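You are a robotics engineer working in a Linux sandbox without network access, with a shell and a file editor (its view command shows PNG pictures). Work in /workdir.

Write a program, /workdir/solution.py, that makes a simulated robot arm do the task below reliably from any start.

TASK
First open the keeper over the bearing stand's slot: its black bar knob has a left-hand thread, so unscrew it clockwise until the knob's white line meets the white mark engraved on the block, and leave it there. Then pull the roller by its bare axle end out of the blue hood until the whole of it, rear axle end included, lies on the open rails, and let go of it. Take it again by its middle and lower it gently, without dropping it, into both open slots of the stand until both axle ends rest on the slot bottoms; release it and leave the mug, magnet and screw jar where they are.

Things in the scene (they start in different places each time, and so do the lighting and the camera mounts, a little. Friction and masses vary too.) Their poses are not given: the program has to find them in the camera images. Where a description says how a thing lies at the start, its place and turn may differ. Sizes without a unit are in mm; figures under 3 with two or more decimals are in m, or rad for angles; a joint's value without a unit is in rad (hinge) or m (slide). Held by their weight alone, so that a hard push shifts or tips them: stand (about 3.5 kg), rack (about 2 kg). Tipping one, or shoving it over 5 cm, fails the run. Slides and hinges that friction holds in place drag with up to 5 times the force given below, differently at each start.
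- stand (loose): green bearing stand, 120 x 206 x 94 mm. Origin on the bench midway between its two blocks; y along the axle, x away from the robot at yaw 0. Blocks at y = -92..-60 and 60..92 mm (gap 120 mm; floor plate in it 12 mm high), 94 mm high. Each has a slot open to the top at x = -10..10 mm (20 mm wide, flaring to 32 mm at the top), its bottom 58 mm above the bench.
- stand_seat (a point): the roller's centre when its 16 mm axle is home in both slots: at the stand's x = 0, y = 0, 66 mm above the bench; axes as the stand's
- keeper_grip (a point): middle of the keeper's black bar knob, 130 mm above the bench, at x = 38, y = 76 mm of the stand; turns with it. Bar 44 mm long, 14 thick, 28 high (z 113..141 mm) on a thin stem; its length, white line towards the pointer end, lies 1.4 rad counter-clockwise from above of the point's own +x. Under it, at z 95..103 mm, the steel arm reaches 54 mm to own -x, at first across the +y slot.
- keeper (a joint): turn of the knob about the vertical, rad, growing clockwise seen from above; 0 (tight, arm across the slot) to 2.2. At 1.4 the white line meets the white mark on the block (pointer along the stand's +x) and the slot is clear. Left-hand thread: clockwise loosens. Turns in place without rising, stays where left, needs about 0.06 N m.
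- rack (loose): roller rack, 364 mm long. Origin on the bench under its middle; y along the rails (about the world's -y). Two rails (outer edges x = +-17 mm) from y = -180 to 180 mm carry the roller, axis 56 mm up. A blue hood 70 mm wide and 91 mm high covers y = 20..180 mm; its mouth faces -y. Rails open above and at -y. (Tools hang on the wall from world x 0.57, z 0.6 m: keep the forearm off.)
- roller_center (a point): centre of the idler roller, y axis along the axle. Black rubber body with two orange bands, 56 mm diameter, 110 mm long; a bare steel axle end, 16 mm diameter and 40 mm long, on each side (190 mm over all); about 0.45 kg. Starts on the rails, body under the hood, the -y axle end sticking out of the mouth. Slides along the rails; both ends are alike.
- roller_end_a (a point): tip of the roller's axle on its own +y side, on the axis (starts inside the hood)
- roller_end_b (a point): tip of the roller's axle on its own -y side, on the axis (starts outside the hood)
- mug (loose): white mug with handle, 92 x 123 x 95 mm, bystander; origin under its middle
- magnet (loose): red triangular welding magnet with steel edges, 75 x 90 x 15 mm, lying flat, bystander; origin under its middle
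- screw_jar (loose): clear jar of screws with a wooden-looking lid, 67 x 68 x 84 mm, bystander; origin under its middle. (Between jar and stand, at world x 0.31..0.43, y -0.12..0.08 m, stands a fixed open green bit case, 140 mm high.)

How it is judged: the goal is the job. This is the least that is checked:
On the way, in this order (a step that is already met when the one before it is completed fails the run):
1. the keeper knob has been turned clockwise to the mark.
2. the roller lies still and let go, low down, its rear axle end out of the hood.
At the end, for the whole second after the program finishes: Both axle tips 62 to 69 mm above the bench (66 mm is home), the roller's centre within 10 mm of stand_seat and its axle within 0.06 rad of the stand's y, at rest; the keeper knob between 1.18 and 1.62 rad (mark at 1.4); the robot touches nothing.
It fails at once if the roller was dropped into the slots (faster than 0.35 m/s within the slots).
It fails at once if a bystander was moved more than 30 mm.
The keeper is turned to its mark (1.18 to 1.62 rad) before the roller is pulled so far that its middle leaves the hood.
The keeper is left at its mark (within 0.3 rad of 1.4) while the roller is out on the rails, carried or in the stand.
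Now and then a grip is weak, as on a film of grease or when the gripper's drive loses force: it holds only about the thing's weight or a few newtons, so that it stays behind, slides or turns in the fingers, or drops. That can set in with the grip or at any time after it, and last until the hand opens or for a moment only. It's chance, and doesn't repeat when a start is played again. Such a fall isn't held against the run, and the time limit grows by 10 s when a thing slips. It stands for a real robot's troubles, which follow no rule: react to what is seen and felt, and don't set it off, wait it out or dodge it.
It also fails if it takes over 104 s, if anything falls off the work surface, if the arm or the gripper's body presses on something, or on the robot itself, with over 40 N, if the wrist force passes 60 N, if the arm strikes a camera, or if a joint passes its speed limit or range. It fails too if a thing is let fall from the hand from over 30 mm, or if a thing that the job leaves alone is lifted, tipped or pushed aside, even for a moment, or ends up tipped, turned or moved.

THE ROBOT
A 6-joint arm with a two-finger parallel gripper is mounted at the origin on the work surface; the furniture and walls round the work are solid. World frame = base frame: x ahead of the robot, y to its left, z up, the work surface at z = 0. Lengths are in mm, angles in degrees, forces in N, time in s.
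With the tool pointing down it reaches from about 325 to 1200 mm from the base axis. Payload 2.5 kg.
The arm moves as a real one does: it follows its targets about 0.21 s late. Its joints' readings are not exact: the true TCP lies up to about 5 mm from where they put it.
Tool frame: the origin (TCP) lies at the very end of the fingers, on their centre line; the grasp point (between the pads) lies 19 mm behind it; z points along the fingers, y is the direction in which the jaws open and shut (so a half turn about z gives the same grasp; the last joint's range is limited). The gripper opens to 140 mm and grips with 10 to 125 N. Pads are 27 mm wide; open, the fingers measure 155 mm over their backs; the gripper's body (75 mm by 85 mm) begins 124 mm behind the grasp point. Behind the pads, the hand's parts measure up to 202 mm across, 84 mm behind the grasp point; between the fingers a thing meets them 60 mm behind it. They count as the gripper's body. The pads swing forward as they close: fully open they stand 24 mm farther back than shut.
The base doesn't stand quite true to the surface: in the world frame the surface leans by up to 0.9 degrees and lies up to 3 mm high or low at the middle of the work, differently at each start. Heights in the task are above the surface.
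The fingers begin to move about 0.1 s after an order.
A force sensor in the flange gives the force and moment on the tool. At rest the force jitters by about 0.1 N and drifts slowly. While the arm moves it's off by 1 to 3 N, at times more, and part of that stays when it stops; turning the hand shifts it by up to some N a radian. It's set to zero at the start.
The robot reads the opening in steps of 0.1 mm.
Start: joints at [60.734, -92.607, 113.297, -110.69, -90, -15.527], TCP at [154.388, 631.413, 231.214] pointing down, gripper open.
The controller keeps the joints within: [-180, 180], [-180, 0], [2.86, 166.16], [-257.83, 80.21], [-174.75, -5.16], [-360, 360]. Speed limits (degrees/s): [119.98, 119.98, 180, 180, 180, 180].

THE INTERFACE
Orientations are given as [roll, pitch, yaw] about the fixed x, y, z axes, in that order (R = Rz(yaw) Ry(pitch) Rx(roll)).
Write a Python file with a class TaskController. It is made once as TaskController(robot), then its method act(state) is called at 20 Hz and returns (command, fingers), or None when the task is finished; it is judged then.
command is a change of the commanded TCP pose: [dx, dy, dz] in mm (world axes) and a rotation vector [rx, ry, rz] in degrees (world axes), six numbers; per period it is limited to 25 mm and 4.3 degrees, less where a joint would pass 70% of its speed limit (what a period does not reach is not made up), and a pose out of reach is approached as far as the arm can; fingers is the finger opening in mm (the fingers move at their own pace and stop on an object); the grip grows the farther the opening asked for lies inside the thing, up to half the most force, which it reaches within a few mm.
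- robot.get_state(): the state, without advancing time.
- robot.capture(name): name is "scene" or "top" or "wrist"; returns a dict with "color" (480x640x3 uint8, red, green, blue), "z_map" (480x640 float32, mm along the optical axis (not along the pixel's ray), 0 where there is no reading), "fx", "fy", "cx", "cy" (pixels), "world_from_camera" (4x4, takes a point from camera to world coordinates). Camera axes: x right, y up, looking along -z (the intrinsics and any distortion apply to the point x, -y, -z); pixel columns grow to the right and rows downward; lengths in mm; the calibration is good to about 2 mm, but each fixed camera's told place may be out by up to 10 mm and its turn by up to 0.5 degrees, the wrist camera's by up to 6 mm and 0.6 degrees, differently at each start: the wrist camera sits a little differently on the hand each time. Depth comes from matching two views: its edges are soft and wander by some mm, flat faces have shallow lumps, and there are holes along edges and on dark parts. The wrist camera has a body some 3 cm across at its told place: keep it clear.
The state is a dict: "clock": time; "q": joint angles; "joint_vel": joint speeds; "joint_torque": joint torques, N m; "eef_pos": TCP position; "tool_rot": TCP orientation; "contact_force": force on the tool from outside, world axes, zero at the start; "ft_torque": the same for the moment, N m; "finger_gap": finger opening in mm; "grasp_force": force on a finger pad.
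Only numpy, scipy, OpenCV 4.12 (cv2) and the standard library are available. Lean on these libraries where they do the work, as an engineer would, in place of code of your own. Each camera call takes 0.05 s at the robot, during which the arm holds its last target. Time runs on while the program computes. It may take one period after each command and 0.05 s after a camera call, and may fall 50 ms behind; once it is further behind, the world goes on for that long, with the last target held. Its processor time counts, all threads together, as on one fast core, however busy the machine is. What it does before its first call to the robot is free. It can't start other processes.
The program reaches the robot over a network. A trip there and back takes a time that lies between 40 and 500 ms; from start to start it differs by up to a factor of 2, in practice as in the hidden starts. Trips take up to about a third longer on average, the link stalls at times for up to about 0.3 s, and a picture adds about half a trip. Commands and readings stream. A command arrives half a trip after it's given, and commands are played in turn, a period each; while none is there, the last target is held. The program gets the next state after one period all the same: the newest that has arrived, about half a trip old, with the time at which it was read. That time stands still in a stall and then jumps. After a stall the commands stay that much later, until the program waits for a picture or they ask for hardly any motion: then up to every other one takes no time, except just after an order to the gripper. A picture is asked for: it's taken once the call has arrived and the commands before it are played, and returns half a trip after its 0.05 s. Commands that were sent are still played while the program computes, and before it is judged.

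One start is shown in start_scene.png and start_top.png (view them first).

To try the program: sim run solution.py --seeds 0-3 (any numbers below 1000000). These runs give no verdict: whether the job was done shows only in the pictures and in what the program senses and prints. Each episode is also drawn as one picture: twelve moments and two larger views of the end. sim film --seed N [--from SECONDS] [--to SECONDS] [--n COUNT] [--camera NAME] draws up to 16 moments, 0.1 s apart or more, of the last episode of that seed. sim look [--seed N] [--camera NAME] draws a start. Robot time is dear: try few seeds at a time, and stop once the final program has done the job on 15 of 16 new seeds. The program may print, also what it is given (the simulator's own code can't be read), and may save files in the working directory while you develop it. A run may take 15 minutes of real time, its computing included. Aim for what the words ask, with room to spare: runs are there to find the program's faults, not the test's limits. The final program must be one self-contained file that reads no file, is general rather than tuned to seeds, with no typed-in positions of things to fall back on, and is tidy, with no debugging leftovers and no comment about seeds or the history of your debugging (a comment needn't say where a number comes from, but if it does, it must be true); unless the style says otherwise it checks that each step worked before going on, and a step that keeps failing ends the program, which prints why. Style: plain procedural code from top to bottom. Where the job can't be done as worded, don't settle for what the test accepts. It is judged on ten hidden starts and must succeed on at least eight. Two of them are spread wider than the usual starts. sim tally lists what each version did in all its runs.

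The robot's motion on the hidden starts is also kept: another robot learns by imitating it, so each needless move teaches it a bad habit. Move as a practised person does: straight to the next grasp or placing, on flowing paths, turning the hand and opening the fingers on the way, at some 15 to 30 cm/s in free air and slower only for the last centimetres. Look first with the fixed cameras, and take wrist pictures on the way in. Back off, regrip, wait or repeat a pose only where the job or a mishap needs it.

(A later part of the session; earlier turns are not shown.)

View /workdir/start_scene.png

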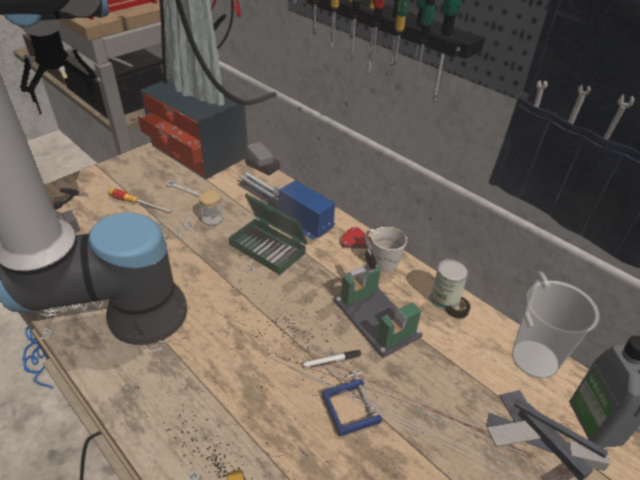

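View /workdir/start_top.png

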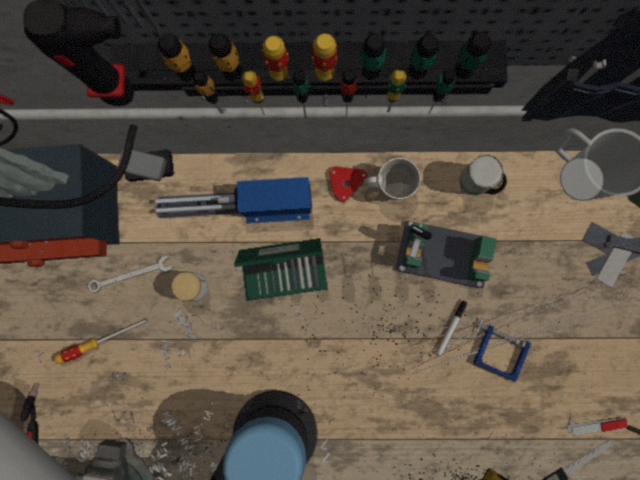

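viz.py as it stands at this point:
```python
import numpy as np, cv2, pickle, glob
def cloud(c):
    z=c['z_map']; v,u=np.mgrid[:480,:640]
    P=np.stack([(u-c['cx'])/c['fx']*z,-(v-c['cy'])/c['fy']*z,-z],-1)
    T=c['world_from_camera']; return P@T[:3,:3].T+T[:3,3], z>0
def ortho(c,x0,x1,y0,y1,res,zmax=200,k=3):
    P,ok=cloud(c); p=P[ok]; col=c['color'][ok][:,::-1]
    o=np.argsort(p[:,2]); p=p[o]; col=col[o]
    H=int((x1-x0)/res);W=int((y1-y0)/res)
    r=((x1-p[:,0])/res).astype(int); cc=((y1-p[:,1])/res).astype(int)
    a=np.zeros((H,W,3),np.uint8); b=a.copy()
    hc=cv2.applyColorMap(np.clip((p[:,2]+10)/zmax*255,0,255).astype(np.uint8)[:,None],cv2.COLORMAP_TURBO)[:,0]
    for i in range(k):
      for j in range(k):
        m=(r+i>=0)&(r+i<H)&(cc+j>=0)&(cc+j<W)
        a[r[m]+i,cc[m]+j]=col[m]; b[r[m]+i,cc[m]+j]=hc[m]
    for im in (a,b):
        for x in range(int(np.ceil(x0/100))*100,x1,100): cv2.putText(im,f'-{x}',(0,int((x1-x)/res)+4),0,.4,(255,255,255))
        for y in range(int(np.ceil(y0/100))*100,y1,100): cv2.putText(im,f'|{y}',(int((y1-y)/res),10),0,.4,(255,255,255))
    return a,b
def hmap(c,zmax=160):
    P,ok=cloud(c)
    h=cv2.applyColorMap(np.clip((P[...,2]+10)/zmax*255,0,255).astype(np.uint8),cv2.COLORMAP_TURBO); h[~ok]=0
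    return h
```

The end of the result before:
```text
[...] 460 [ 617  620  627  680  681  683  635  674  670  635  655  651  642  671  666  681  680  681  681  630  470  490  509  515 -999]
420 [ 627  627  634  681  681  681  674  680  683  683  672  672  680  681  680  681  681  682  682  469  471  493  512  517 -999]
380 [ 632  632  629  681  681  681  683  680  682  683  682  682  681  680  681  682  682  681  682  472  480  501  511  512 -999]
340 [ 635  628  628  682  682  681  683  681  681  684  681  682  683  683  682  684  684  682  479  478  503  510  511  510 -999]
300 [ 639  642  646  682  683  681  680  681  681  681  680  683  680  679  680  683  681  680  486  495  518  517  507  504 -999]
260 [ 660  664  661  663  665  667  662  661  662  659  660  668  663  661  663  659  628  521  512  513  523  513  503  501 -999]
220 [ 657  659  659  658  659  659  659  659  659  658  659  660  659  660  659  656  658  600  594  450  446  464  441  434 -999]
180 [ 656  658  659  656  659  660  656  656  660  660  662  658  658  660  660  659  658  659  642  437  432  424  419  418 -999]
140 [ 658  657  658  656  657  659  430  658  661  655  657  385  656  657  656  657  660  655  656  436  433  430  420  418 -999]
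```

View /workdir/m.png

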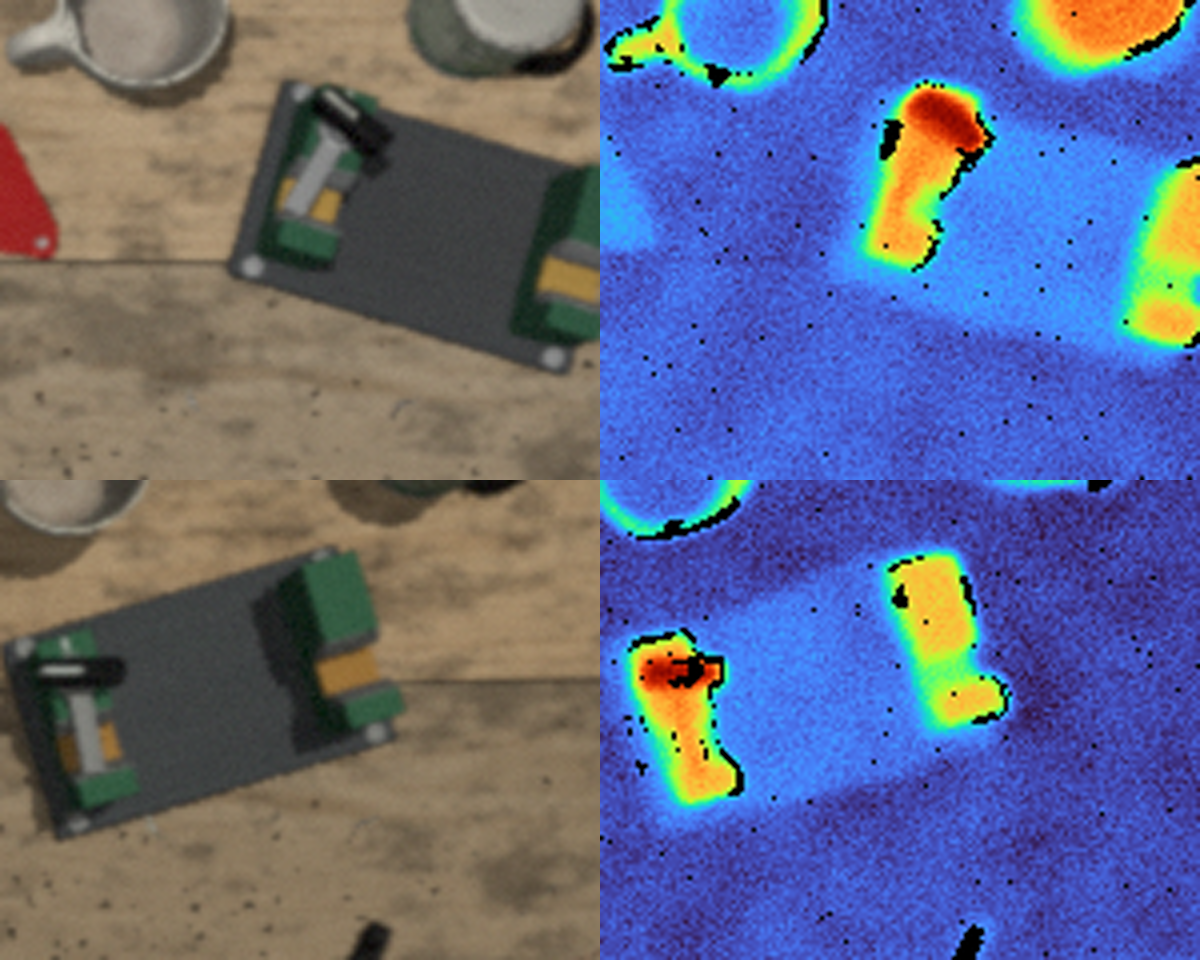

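```bash
cd /workdir; cat > base.py <<'E'
import cv2
import numpy as np
from scipy.spatial.transform import Rotation
from types import SimpleNamespace
DT=0.05
def cloud(c):
    z=c['z_map']; v,u=np.mgrid[:480,:640].astype(np.float32)
    P=np.stack([(u-c['cx'])/c['fx']*z,-(v-c['cy'])/c['fy']*z,-z],-1).astype(np.float32)
    P=cv2.transform(P,c['world_from_camera'][:3]); P[z<=0]=np.nan
    return P
def bench(P):
    p=P[::6,::6].reshape(-1,3); p=p[(abs(p[:,2])<30)&(p[:,0]>150)]
    A=np.c_[p[:,:2],np.ones(len(p))]; k=abs(p[:,2]-np.median(p[:,2]))<15
    for tol in (8,4,3,3):
        w=np.linalg.lstsq(A[k],p[k,2],rcond=None)[0]; k=abs(A@w-p[:,2])<tol
    return w
def blobs(m,least):
    n,l,s,_=cv2.connectedComponentsWithStats(m.astype(np.uint8))
    return [l==i for i in sorted(range(1,n),key=lambda i:-s[i,4]) if s[i,4]>=least]
def coarse(c):
    P=cloud(c); w=bench(P); H=P[...,2]-P[...,:2]@w[:2]-w[2]
    r,g,b=np.moveaxis(c['color'].astype(np.float32),2,0)
    m=blobs((b>1.4*r)&(b>1.1*g)&(abs(H-91)<8),300)[0]
    p=P[m][:,:2]; cen=p.mean(0); d=np.linalg.eigh(np.cov(p.T))[1][:,1]; d*=np.sign(d[1])
    green=(g>1.2*r)&(g>1.1*b)
    bl=[P[m][:,:2] for m in blobs((H>55)&(H<150),250) if m.sum()<1500 and green[m].mean()>.15]
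    cs=[q.mean(0) for q in bl]
    a,b=min(((a,b) for a in cs for b in cs if a[1]>b[1]),key=lambda t:abs(np.linalg.norm(t[0]-t[1])-152))
    return cen,d,(a+b)/2,(a-b)/np.linalg.norm(a-b),w
def move(arm,*legs):
    poses=[arm.pose]; t=[0]
    for pose,speed in legs:
        pose=np.array(pose,float); d=pose-poses[-1]
        t.append(t[-1]+max(np.linalg.norm(d[:3])/speed,abs(d[3])/75,DT)); poses.append(pose)
    poses=np.array(poses); win=np.hanning(11)[1:-1]; win/=win.sum()
    ts=np.arange(-len(win)+2,np.ceil(t[-1]/DT)+len(win))*DT
    path=np.stack([np.convolve(np.interp(ts,t,col),win,'valid') for col in poses.T],1)
    for p in path: yield from step(arm,p)
def step(arm,p):
    d=p-arm.pose; arm.pose=p
    arm.state=yield [d[0],d[1],d[2],0,0,d[3]],arm.fingers
def hold(arm,s):
    for _ in range(round(s/DT)): yield from step(arm,arm.pose)
E
cat base.py - > probe1.py <<'E'
import pickle,time
def run(robot,st,L):
    arm=SimpleNamespace(pose=np.r_[st['eef_pos'],st['tool_rot'][2]],fingers=140,state=st)
    def snap(n,tag):
        c=robot.capture(n); c['st']=robot.get_state(); c['cmd']=arm.pose; L['pics'].append((tag,c)); return c
    snap('wrist','start')
    hc,d,sc,sy,w=coarse(snap('top','top')); print(hc,d,sc,sy,w)
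    sx=np.array([sy[1],-sy[0]]); yaw=np.degrees(np.arctan2(sx[1],sx[0])); ry=np.degrees(np.arctan2(-d[1],-d[0]))
    k=sc+sx*24+sy*76
    arm.fingers=50
    yield from move(arm,([400,170,225,0],280),([*k,200,yaw-108],280))
    snap('wrist','knob_moving'); yield from hold(arm,.6); snap('wrist','knob')
    yield from move(arm,([*k,170,yaw-180],200)); yield from hold(arm,.5); snap('wrist','knob180')
    yield from move(arm,([*(sc-14*sx),170,yaw-90],200)); yield from hold(arm,.5); snap('wrist','seat')
    arm.fingers=0
    yield from move(arm,([*(hc+d*105),170,ry],280)); yield from hold(arm,.5); snap('wrist','axle_shut')
    arm.fingers=50
    yield from move(arm,([*(hc+d*105),120,ry],280)); yield from hold(arm,.5); snap('wrist','axle'); snap('scene','scene')
    yield from move(arm,([*(hc+d*170),110,ry],100))
    f0=arm.state['contact_force']
    for i in range(100):
        yield from step(arm,arm.pose+[d[0],d[1],0,0])
        if np.linalg.norm(arm.state['contact_force']-f0)>8: print('touch',arm.pose); break
    yield from hold(arm,.3); snap('wrist','end'); snap('scene','scene2'); snap('top','top2')
class TaskController:
    def __init__(s,r): s.r=r; s.g=None; s.L={'pics':[],'log':[]}
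    def act(s,st):
        try:
            if s.g is None: s.g=run(s.r,st,s.L); o=next(s.g)
            else: o=s.g.send(st)
            s.L['log'].append((st,o)); return o
        except StopIteration:
            pickle.dump(s.L,open(f'/workdir/data/survey_{time.time():.3f}.pkl','wb'))
E
python3 -c "
from base import *
import pickle,glob
ims=[]
for f in sorted(glob.glob('data/start*')):
  d=pickle.load(open(f,'rb')); print(coarse(d['top']))
  im=(255*(d['wrist']['color'][...,::-1]/255)**.45).astype(np.uint8)
  ims.append(np.hstack([cv2.resize(im[260:380,a:a+120],None,fx=5,fy=5,interpolation=cv2.INTER_NEAREST) for a in (70,430)]))
cv2.imwrite('m.png',np.vstack(ims))
"
```

View /workdir/m.png

```text
(array([525.8336  ,  -9.511086], dtype=float32), array([0.02710969, 0.99963246]), array([ 460.40997, -437.25726], dtype=float32), array([0.28055677, 0.9598374 ], dtype=float32), array([-2.15371703e-03,  8.63543937e-03,  1.11609152e+01]))
(array([501.18546,  32.42443], dtype=float32), array([-0.00238738,  0.99999715]), array([ 426.89197, -317.45935], dtype=float32), array([-0.2740191 ,  0.96172416], dtype=float32), array([-1.59024107e-02,  4.86169683e-03,  1.09253586e+01]))
```

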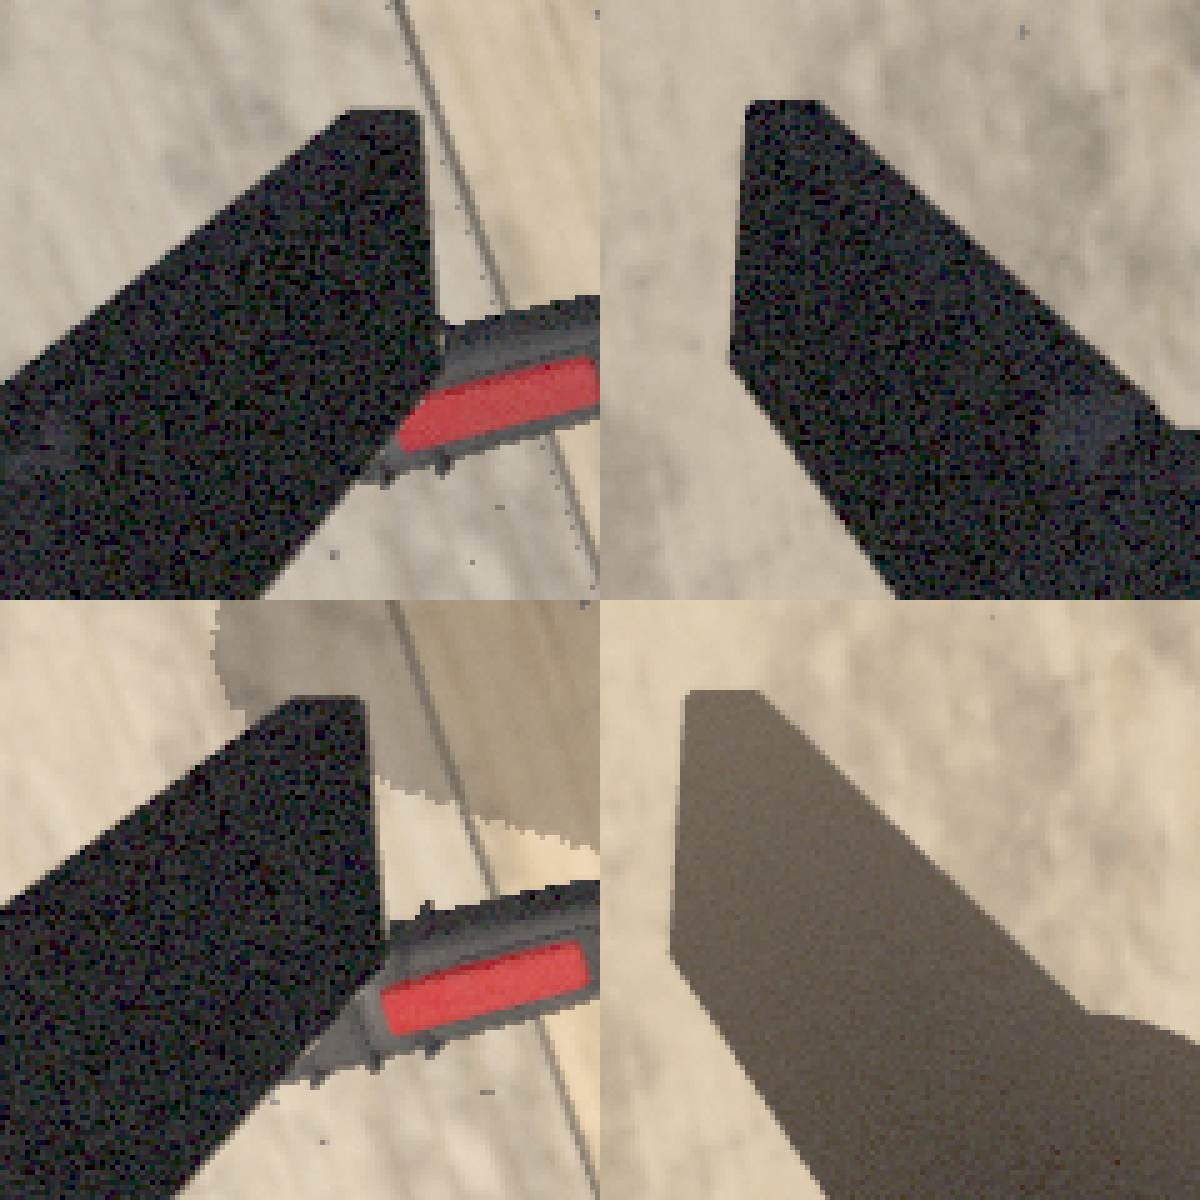

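```bash
cd /workdir; sim run probe1.py --seeds 0-1; python3 -c "
from viz import *
for i,f in enumerate(sorted(glob.glob('data/survey*'))):
  d=dict(pickle.load(open(f,'rb'))['pics'])
  cv2.imwrite(f'm{i}.png',np.vstack([np.hstack([d[n]['color'][...,::-1],hmap(d[n])]) for n in ('knob','seat','axle')]))
  c=lambda n:d[n]['color'][...,::-1]
  cv2.imwrite(f'n{i}.png',np.vstack([np.hstack([c(a),c(b)]) for a,b in (('knob_moving','knob180'),('axle_shut','end'),('scene2','top2'))]))
"
```

View /workdir/m0.png

View /workdir/n1.png

```text
seed 0: ran (23.3 s, 0.05 s of it while the program computed)
  peaks (forces smoothed over 0.04 s; joint_speed as a share of its limit): {'wrist_N': 1.33, 'joint_speed': 0.45}
  printed:
    [525.4731   -10.357053] [-0.01917927  0.99981606] [ 459.11108 -437.05194] [0.2907614 0.9567956] [-8.59110878e-04  8.67269207e-03  1.07733092e+01]
seed 1: ran (23.37 s)
  peaks (forces smoothed over 0.04 s; joint_speed as a share of its limit): {'wrist_N': 1.34, 'joint_speed': 0.45}
  printed:
    [500.95547  34.41628] [0.00242824 0.99999705] [ 427.65457 -317.6079 ] [-0.27119988  0.962523  ] [-1.48931746e-02  5.02377025e-03  1.04581492e+01]
seed 0 drawn, picture: /workdir/pics/film_4_0.png
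seed 1 drawn, picture: /workdir/pics/film_4_1.png
2 run
```

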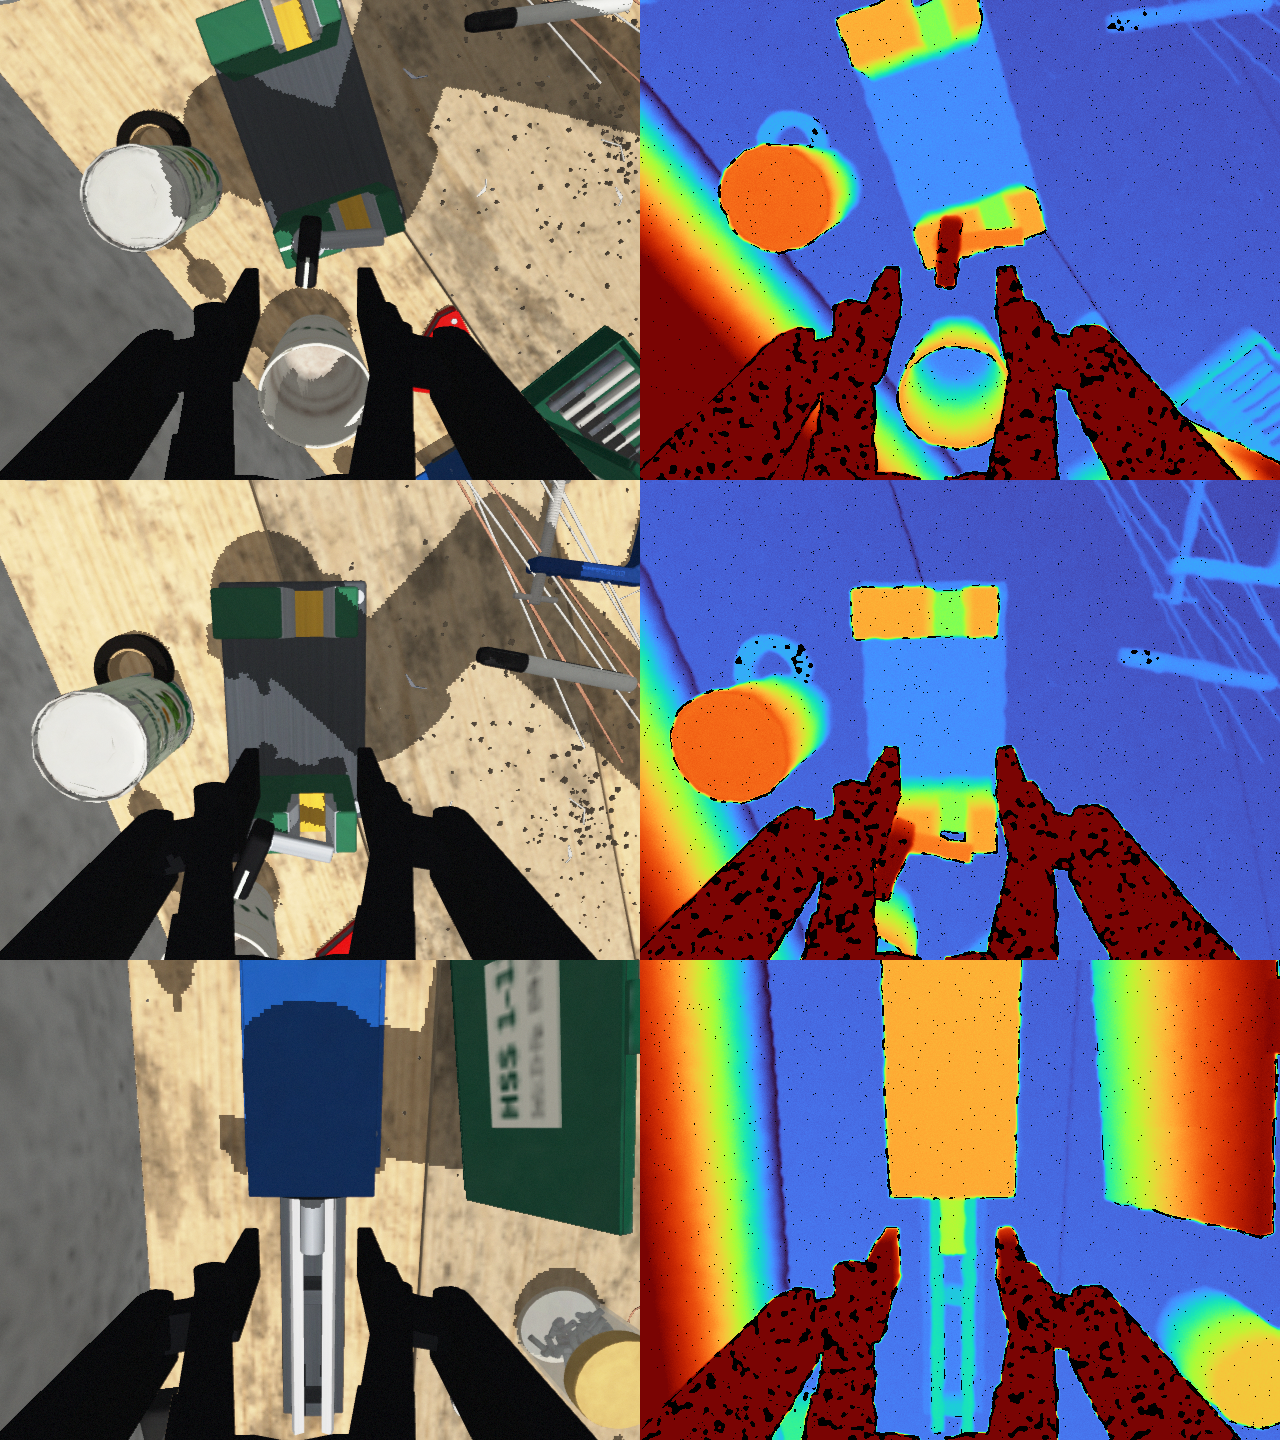

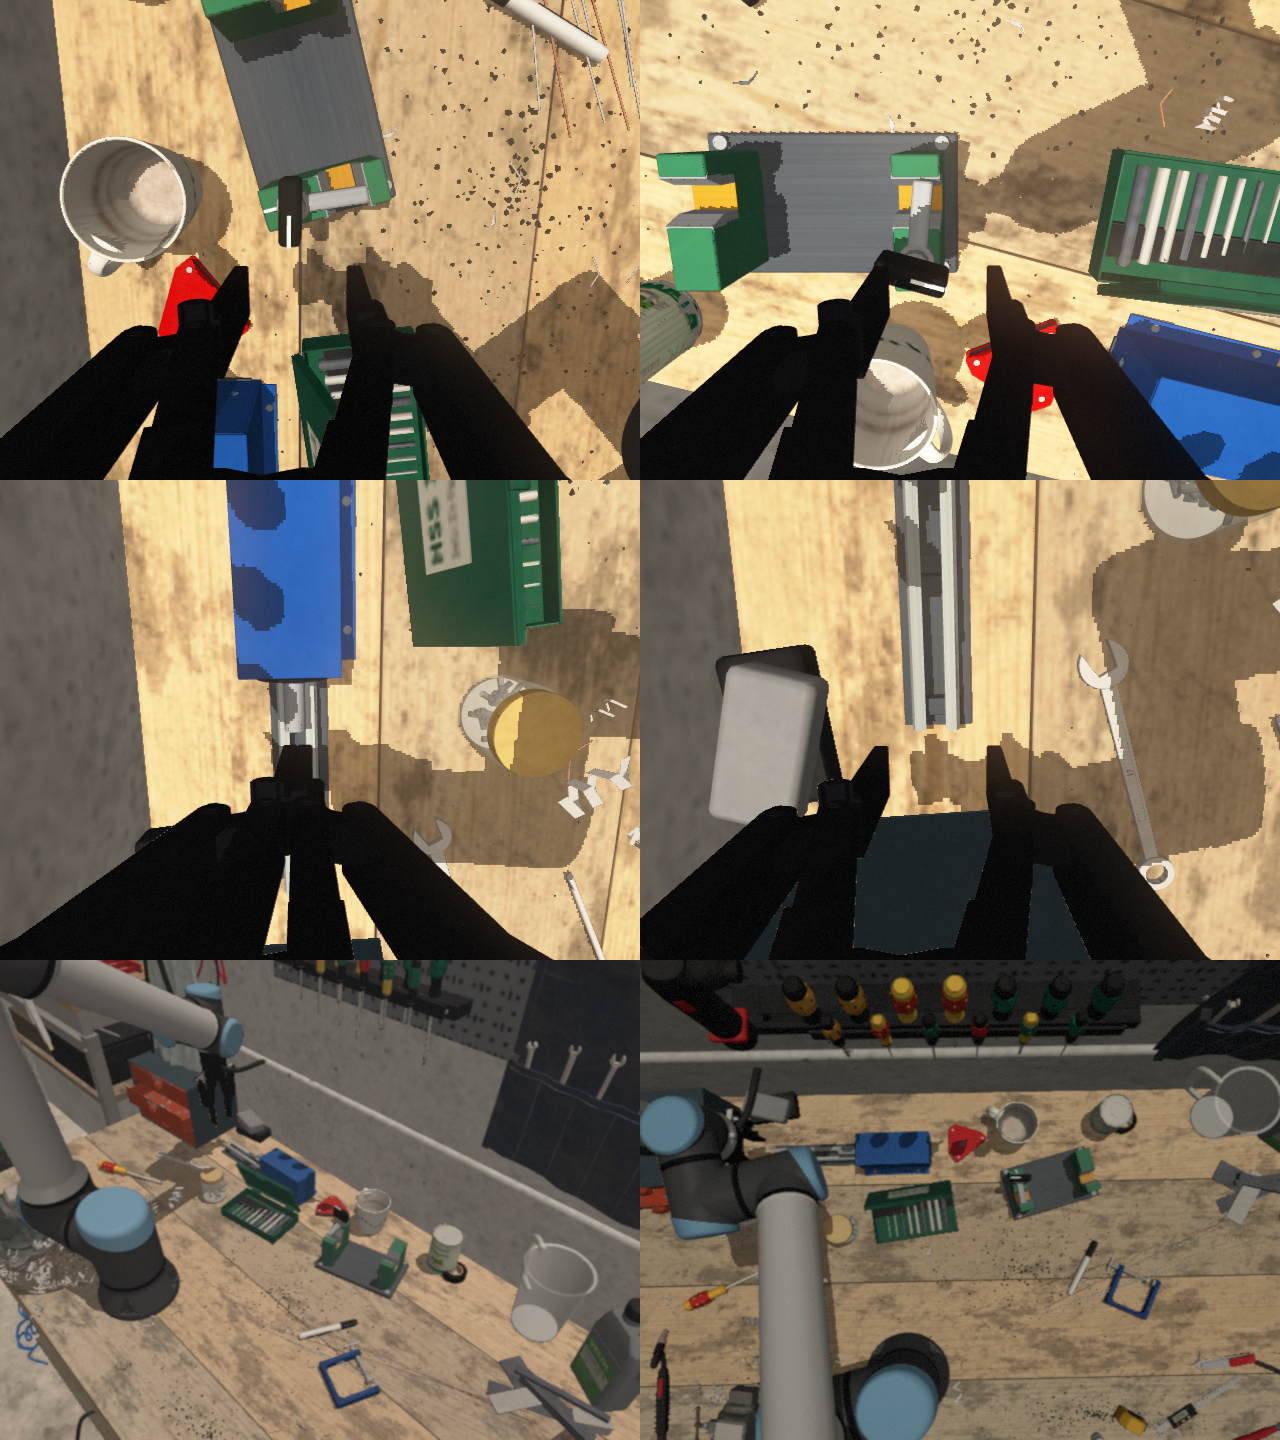

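```bash
cd /workdir; cat > t1.py <<'E'
from base import *
import viz,pickle,glob
from scipy.optimize import least_squares
np.set_printoptions(precision=2,suppress=True,linewidth=200)
def calib(c,st):
    T=np.eye(4);T[:3,:3]=Rotation.from_euler('xyz',st['tool_rot'],degrees=True).as_matrix();T[:3,3]=st['eef_pos']
    C=np.linalg.inv(c['world_from_camera'])@T
    pts=np.array([[13.5,-70,-24],[13.5,70,-24]])@C[:3,:3].T+C[:3,3]
    pr=lambda p:np.c_[c['cx']+c['fx']*p[:,0]/-p[:,2],c['cy']-c['fy']*p[:,1]/-p[:,2]]
    g=cv2.cvtColor(c['color'],cv2.COLOR_RGB2GRAY); seen=[]
    for (u,v),s in zip(pr(pts).astype(int),(1,-1)):
        w=np.s_[v-25:v+25,u-30:u+30]; z=c['z_map'][w]; near=(z>0)&(z<260)
        m=(g[w]<np.median(g[w][near])+.3*(np.median(g[w][z>300])-np.median(g[w][near])))&(cv2.dilate(near.astype(np.uint8),np.ones((9,9)))>0)
        vv,uu=np.nonzero(m); i=np.argmax(s*uu-vv); seen.append((uu[i]+u-30+.5*s,vv[i]+v-25-.5))
    r=least_squares(lambda t:(pr(pts-t)-seen).ravel(),np.zeros(3)); print(pr(pts).ravel(),np.ravel(seen),r.x,r.fun)
    return r.x
rows=[]
for f in sorted(glob.glob('data/survey*')):
    L=pickle.load(open(f,'rb'));d=dict(L['pics'])
    t=calib(d['start'],d['start']['st']); row=[];row2=[]
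    for n in ('start','knob_moving','knob','knob180','seat','axle_shut','axle','end'):
        c=d[n]; T=c['world_from_camera']; T[:3,3]+=T[:3,:3]@t
        P=cloud(c); w=bench(P); H=P[...,2]-P[...,:2]@w[:2]-w[2]
        print(n,'tilt',np.degrees(w[:2]),'z at cam',w@[T[0,3],T[1,3],1],'err',c['st']['eef_pos']-c['cmd'][:3])
        if n=='start':
            R=Rotation.from_euler('xyz',c['st']['tool_rot'],degrees=True).as_matrix(); q=(P-c['st']['eef_pos'])@R
            for s in (-1,1):
                m=(abs(q[...,0])<8)&(abs(q[...,2]+50)<15)&(abs(q[...,1]-70*s)<10); print(' pad y',np.median(q[m][:,1]))
        if n.startswith('knob'):
            m=blobs(abs(H-141)<5,100)[0]; print('  knob',cv2.minAreaRect(P[m][:,:2]),np.median(H[m]))
        m=abs(H-93)<5; print('  top',np.median(H[m]) if m.any() else 0)
        if n in('knob_moving','knob','seat','axle'):
            x,y=c['cmd'][:2].astype(int); y-=70*n.startswith('knob')
            c['z_map'][H>150]=0
            a,b=viz.ortho(c,x-100,x+80,y-130,y+130,.55,170,2); row.append(a);row2.append(b)
    rows+= [np.hstack(row),np.hstack(row2)]
cv2.imwrite('m.png',np.vstack(rows))
for st,o in L['log'][:12]+L['log'][78:112]: print(round(st['clock'],2),st['eef_pos'],st['finger_gap'],st['contact_force'],np.array(o[0]))
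E
python3 t1.py
```

View /workdir/m.png

```text
[153.49 272.45 455.86 272.24] [156.5 279.5 460.5 279.5] [-1.8   3.22 -1.12] [ 0.   0.1 -0.  -0.1]
start tilt [-0.69  0.67] z at cam 15.26275677876009 err [-0.  0.  0.]
 pad y -70.2080545000478
 pad y 69.41278186398743
  top 93.07283732855771
knob_moving tilt [0.68 0.42] z at cam 5.129477703628947 err [-1.05  6.05  0.38]
Traceback (most recent call last):
  File "/workdir/t1.py", line 30, in <module>
    m=blobs(abs(H-141)<5,100)[0]; print('  knob',cv2.minAreaRect(P[m][:,:2]),np.median(H[m]))
                                                 ~~~~~~~~~~~~~~~^^^^^^^^^^^^
cv2.error: OpenCV(4.12.0) /io/opencv/modules/imgproc/src/convhull.cpp:143: error: (-215:Assertion failed) total >= 0 && (depth == CV_32F || depth == CV_32S) in function 'convexHull'
```

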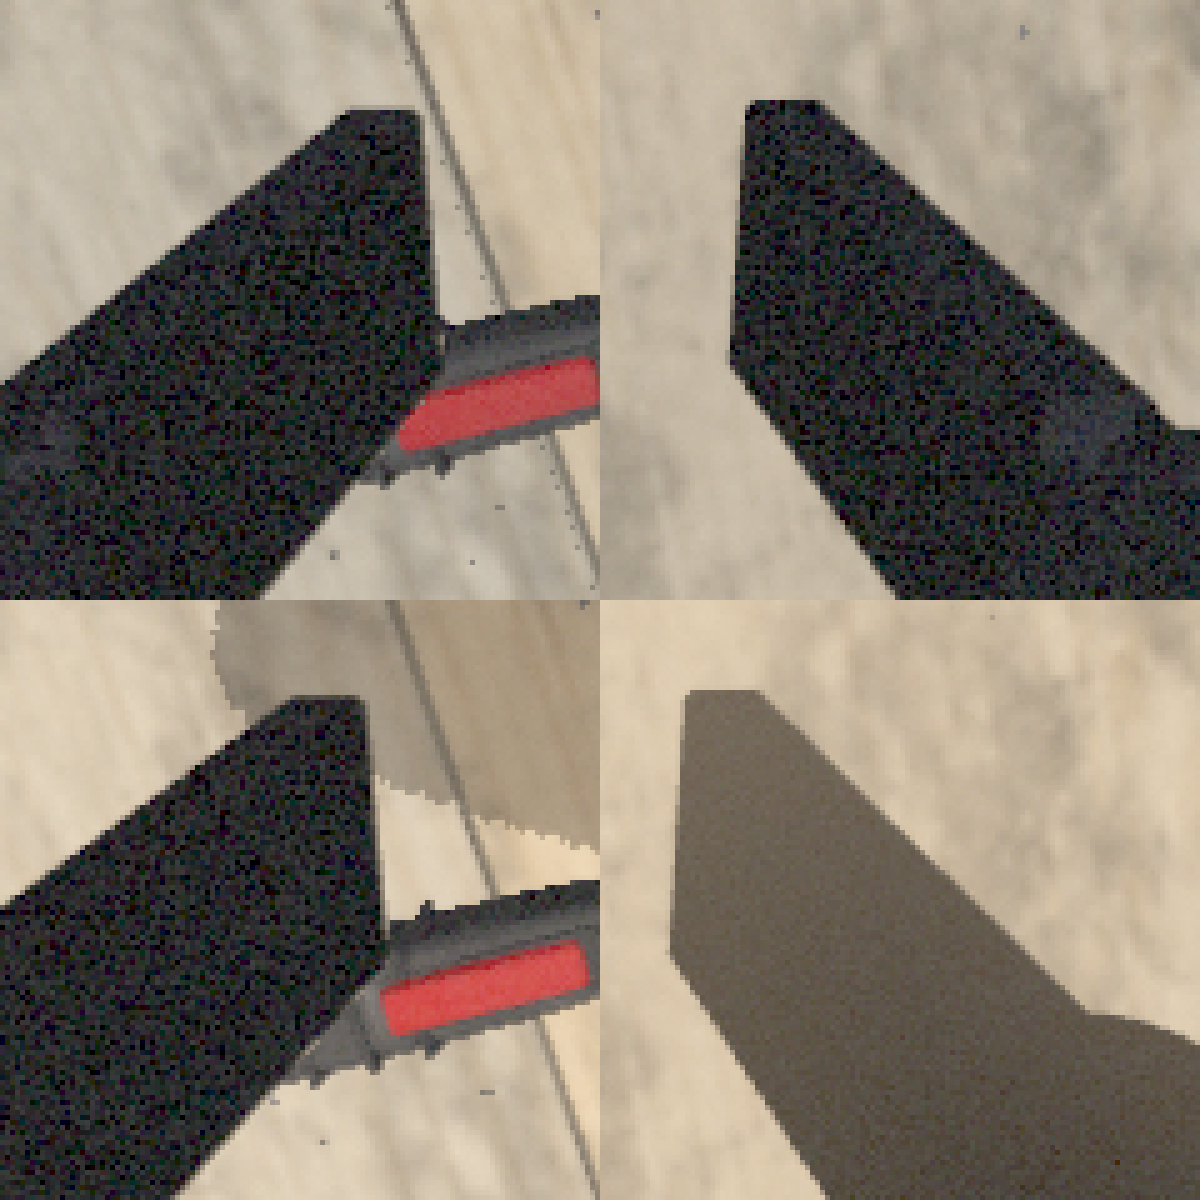

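```bash
cd /workdir; sed -i 's/cv2.minAreaRect(P\[m\]\[:,:2\])/cv2.minAreaRect(np.ascontiguousarray(P[m][:,:2],np.float32))/; s/m=blobs(abs(H-141)<5,100)/m=blobs((abs(H-141)<5)\&(np.linalg.norm(P[...,:2]-c["cmd"][:2],axis=2)<40),100)/' t1.py; python3 t1.py
```

View /workdir/m.png

```text
[153.49 272.45 455.86 272.24] [156.5 279.5 460.5 279.5] [-1.8   3.22 -1.12] [ 0.   0.1 -0.  -0.1]
start tilt [-0.69  0.67] z at cam 15.26275677876009 err [-0.  0.  0.]
 pad y -70.2080545000478
 pad y 69.41278186398743
  top 93.07283732855771
knob_moving tilt [0.68 0.42] z at cam 5.129477703628947 err [-1.05  6.05  0.38]
  knob ((495.8202209472656, -385.7445068359375), (20.85245132446289, 12.374100685119629), 46.49105453491211) 140.12502020383323
  top 93.13101914789158
knob tilt [0.69 0.38] z at cam 5.152168014038207 err [0. 0. 0.]
  knob ((503.2546081542969, -377.5372314453125), (42.47765350341797, 12.7512845993042), 50.38810729980469) 140.22111204563592
  top 93.20045129369275
knob180 tilt [0.19 0.06] z at cam 5.720315619740279 err [0. 0. 0.]
  knob ((502.3465576171875, -376.7477111816406), (42.18859100341797, 14.783788681030273), 51.18751907348633) 140.21691664587107
  top 93.15524397440977
seat tilt [0.72 0.48] z at cam 4.487653844862036 err [ 0.01  0.02 -0.  ]
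  top 93.34046189567594
axle_shut tilt [0.54 0.81] z at cam 8.322261425470366 err [-0.01 -0.04 -0.01]
  top 90.75942218860908
axle tilt [0.56 0.88] z at cam 7.934773846056373 err [-0.    0.    0.03]
  top 90.82189060294499
end tilt [0.51 0.87] z at cam 9.38796374155849 err [ 0.   -0.21 -0.  ]
  top 92.97996867309173
[153.5  272.44 455.86 272.24] [140.5 278.5 447.5 277.5] [ 4.75  2.36 -3.15] [-0.  -0.4  0.   0.4]
start tilt [-1.02  0.01] z at cam 3.803376953915152 err [ 0. -0. -0.]
 pad y -69.60714407950212
 pad y 70.27079172221134
  top 93.07334893834337
knob_moving tilt [-0.34  0.22] z at cam 1.0786127420315395 err [-0.23  5.82  0.37]
  knob ((437.5222473144531, -253.83639526367188), (12.78544807434082, 41.88064193725586), 2.2666118144989014) 140.61331579652415
  top 92.49092918786924
knob tilt [-0.33  0.2 ] z at cam 1.1847183383895192 err [ 0.  0. -0.]
  knob ((437.7254333496094, -253.85736083984375), (42.4027214050293, 13.366792678833008), 89.00464630126953) 140.641354353123
  top 93.14251304077662
knob180 tilt [-0.25  0.03] z at cam 1.7609125613425152 err [0. 0. 0.]
  knob ((438.2773132324219, -248.7334442138672), (13.777066230773926, 32.548648834228516), 2.5575919151306152) 140.4166604504273
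  top 90.94910887742772
seat tilt [-0.39  0.17] z at cam 1.3311486541488415 err [ 0.    0.01 -0.  ]
  top 93.34783077748276
axle_shut tilt [-0.48  0.33] z at cam -0.2564222882502074 err [-0.01 -0.03 -0.01]
  top 91.00053829760053
axle tilt [-0.47  0.38] z at cam -0.4851369782790318 err [-0.   -0.    0.02]
  top 91.02622597321324
end tilt [-0.54  0.37] z at cam -0.48060916699663325 err [-0.   -0.1  -0.01]
  top 92.75249080337885
0.0 [154.39 631.41 231.21] 140.049 [0. 0. 0.] [ 0.13 -0.24 -0.    0.    0.   -0.04]
0.48 [154.39 631.41 231.21] 140.049 [ 0.05 -0.17 -0.03] [ 0.58 -1.09 -0.01  0.    0.   -0.18]
0.55 [154.39 631.41 231.21] 140.049 [-0.04 -0.02  0.4 ] [ 1.44 -2.71 -0.04  0.    0.   -0.45]
0.59 [154.39 631.41 231.22] 140.049 [-0.16 -0.08 -0.01] [ 2.63 -4.94 -0.07  0.    0.   -0.82]
0.67 [154.39 631.41 231.21] 140.049 [-0.23  0.13  0.04] [ 3.95 -7.41 -0.1   0.    0.   -1.23]
0.71 [154.41 631.4  231.21] 140.049 [-0.08  0.05 -0.3 ] [ 5.14 -9.65 -0.13  0.    0.   -1.59]
0.72 [154.42 631.39 231.21] 139.113 [-0.07 -0.03 -0.2 ] [  6.   -11.27  -0.15   0.     0.    -1.86]
0.77 [154.49 631.27 231.22] 127.998 [ 0.01  0.51 -0.47] [  6.45 -12.12  -0.16   0.     0.    -2.  ]
0.86 [155.2  629.93 231.19] 105.18299999999999 [-0.92  1.   -0.66] [  6.58 -12.36  -0.17   0.     0.    -2.04]
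0.92 [156.42 627.65 231.16] 90.55799999999999 [-0.99  1.48 -0.37] [  6.58 -12.36  -0.17   0.     0.    -2.04]
0.97 [158.16 624.44 231.12] 78.039 [-0.27  2.   -0.42] [  6.58 -12.36  -0.17   0.     0.    -2.04]
0.98 [158.94 623.01 231.11] 73.944 [-0.42  1.4  -0.08] [  6.58 -12.36  -0.17   0.     0.    -2.04]
4.67 [ 430.09 -236.77  200.07] 49.958999999999996 [-5.68  6.27 -0.13] [0. 0. 0. 0. 0. 0.]
4.71 [ 430.11 -237.17  200.04] 49.958999999999996 [-5.53  6.06 -0.1 ] [0. 0. 0. 0. 0. 0.]
4.76 [ 430.12 -237.47  200.02] 49.958999999999996 [-5.45  6.63  0.04] [0. 0. 0. 0. 0. 0.]
4.83 [ 430.13 -237.7   200.01] 49.958999999999996 [-5.53  7.21 -0.03] [0. 0. 0. 0. 0. 0.]
4.86 [ 430.13 -237.77  200.  ] 49.958999999999996 [-5.68  7.11  0.29] [0. 0. 0. 0. 0. 0.]
4.92 [ 430.14 -237.86  200.  ] 49.958999999999996 [-5.79  6.98  0.2 ] [0. 0. 0. 0. 0. 0.]
4.97 [ 430.14 -237.89  200.  ] 49.958999999999996 [-5.86  6.74 -0.01] [0. 0. 0. 0. 0. 0.]
5.02 [ 430.14 -237.91  200.  ] 49.958999999999996 [-5.77  6.87  0.21] [0. 0. 0. 0. 0. 0.]
5.07 [ 430.14 -237.92  200.  ] 49.958999999999996 [-5.71  6.55  0.34] [0. 0. 0. 0. 0. 0.]
5.12 [ 430.14 -237.93  200.  ] 49.958999999999996 [-5.5   6.86  0.42] [ 0.   -0.   -0.03  0.    0.   -0.07]
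5.5 [ 430.14 -237.95  200.  ] 49.958999999999996 [-5.58  6.76  0.27] [ 0.    0.   -0.14  0.    0.   -0.33]
5.54 [ 430.15 -237.95  200.  ] 49.958999999999996 [-5.42  7.11  0.51] [ 0.    0.   -0.34  0.    0.   -0.82]
5.55 [ 430.14 -237.95  200.  ] 49.958999999999996 [-5.79  6.92  0.32] [ 0.    0.   -0.63  0.    0.   -1.5 ]
5.6 [ 430.15 -237.95  200.  ] 49.958999999999996 [-5.81  6.94  0.26] [ 0.    0.   -0.94  0.    0.   -2.25]
5.68 [ 430.14 -237.95  200.  ] 49.958999999999996 [-5.69  6.83  0.25] [ 0.    0.   -1.22  0.    0.   -2.93]
5.73 [ 430.15 -237.95  199.99] 49.958999999999996 [-5.71  7.03  0.41] [ 0.    0.   -1.42  0.    0.   -3.42]
5.8 [ 430.15 -237.95  199.94] 49.958999999999996 [-5.6   6.87  0.38] [ 0.    0.   -1.53  0.    0.   -3.68]
5.83 [ 430.15 -237.95  199.88] 49.958999999999996 [-5.64  6.74  0.39] [ 0.    0.   -1.56  0.    0.   -3.75]
5.88 [ 430.16 -237.96  199.71] 49.958999999999996 [-5.92  7.01  0.06] [ 0.    0.   -1.56  0.    0.   -3.75]
5.95 [ 430.16 -237.97  199.29] 49.958999999999996 [-6.43  7.21 -0.22] [ 0.    0.   -1.56  0.    0.   -3.75]
5.99 [ 430.17 -237.97  198.86] 49.958999999999996 [-6.96  6.25  0.34] [ 0.    0.   -1.56  0.    0.   -3.75]
6.03 [ 430.17 -237.98  198.4 ] 49.958999999999996 [-5.34  6.68  0.16] [ 0.    0.   -1.56  0.    0.   -3.75]
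6.09 [ 430.18 -237.98  197.18] 49.958999999999996 [-5.12  7.62  0.46] [ 0.    0.   -1.56  0.    0.   -3.75]
6.13 [ 430.18 -237.98  196.23] 49.958999999999996 [-4.57  7.74  0.07] [ 0.    0.   -1.56  0.    0.   -3.75]
6.18 [ 430.17 -237.98  194.95] 49.958999999999996 [-4.97  7.32  0.7 ] [ 0.    0.   -1.56  0.    0.   -3.75]
6.23 [ 430.17 -237.97  193.56] 49.958999999999996 [-5.24  8.58  0.46] [ 0.    0.   -1.56  0.    0.   -3.75]
6.29 [ 430.16 -237.97  191.86] 49.958999999999996 [-3.94  7.27  0.16] [ 0.    0.   -1.56  0.    0.   -3.75]
6.34 [ 430.16 -237.97  190.36] 49.958999999999996 [-5.48  7.55 -0.58] [ 0.    0.   -1.56  0.    0.   -3.75]
6.4 [ 430.16 -237.96  188.58] 49.958999999999996 [-3.97  8.99  1.09] [ 0.    0.   -1.54  0.    0.   -3.69]
6.45 [ 430.16 -237.96  187.04] 49.958999999999996 [-2.98  7.56 -0.4 ] [ 0.    0.   -1.45  0.    0.   -3.47]
6.49 [ 430.16 -237.96  185.75] 49.958999999999996 [-3.17  7.07 -0.52] [ 0.    0.   -1.26  0.    0.   -3.03]
6.54 [ 430.16 -237.96  184.19] 49.958999999999996 [-3.45  8.77  0.27] [ 0.    0.   -0.99  0.    0.   -2.39]
6.59 [ 430.16 -237.96  182.63] 49.958999999999996 [-3.35  7.73  0.1 ] [ 0.    0.   -0.69  0.    0.   -1.65]
6.65 [ 430.16 -237.96  180.82] 49.958999999999996 [-2.76  7.15  0.36] [ 0.    0.   -0.4   0.    0.   -0.96]
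```

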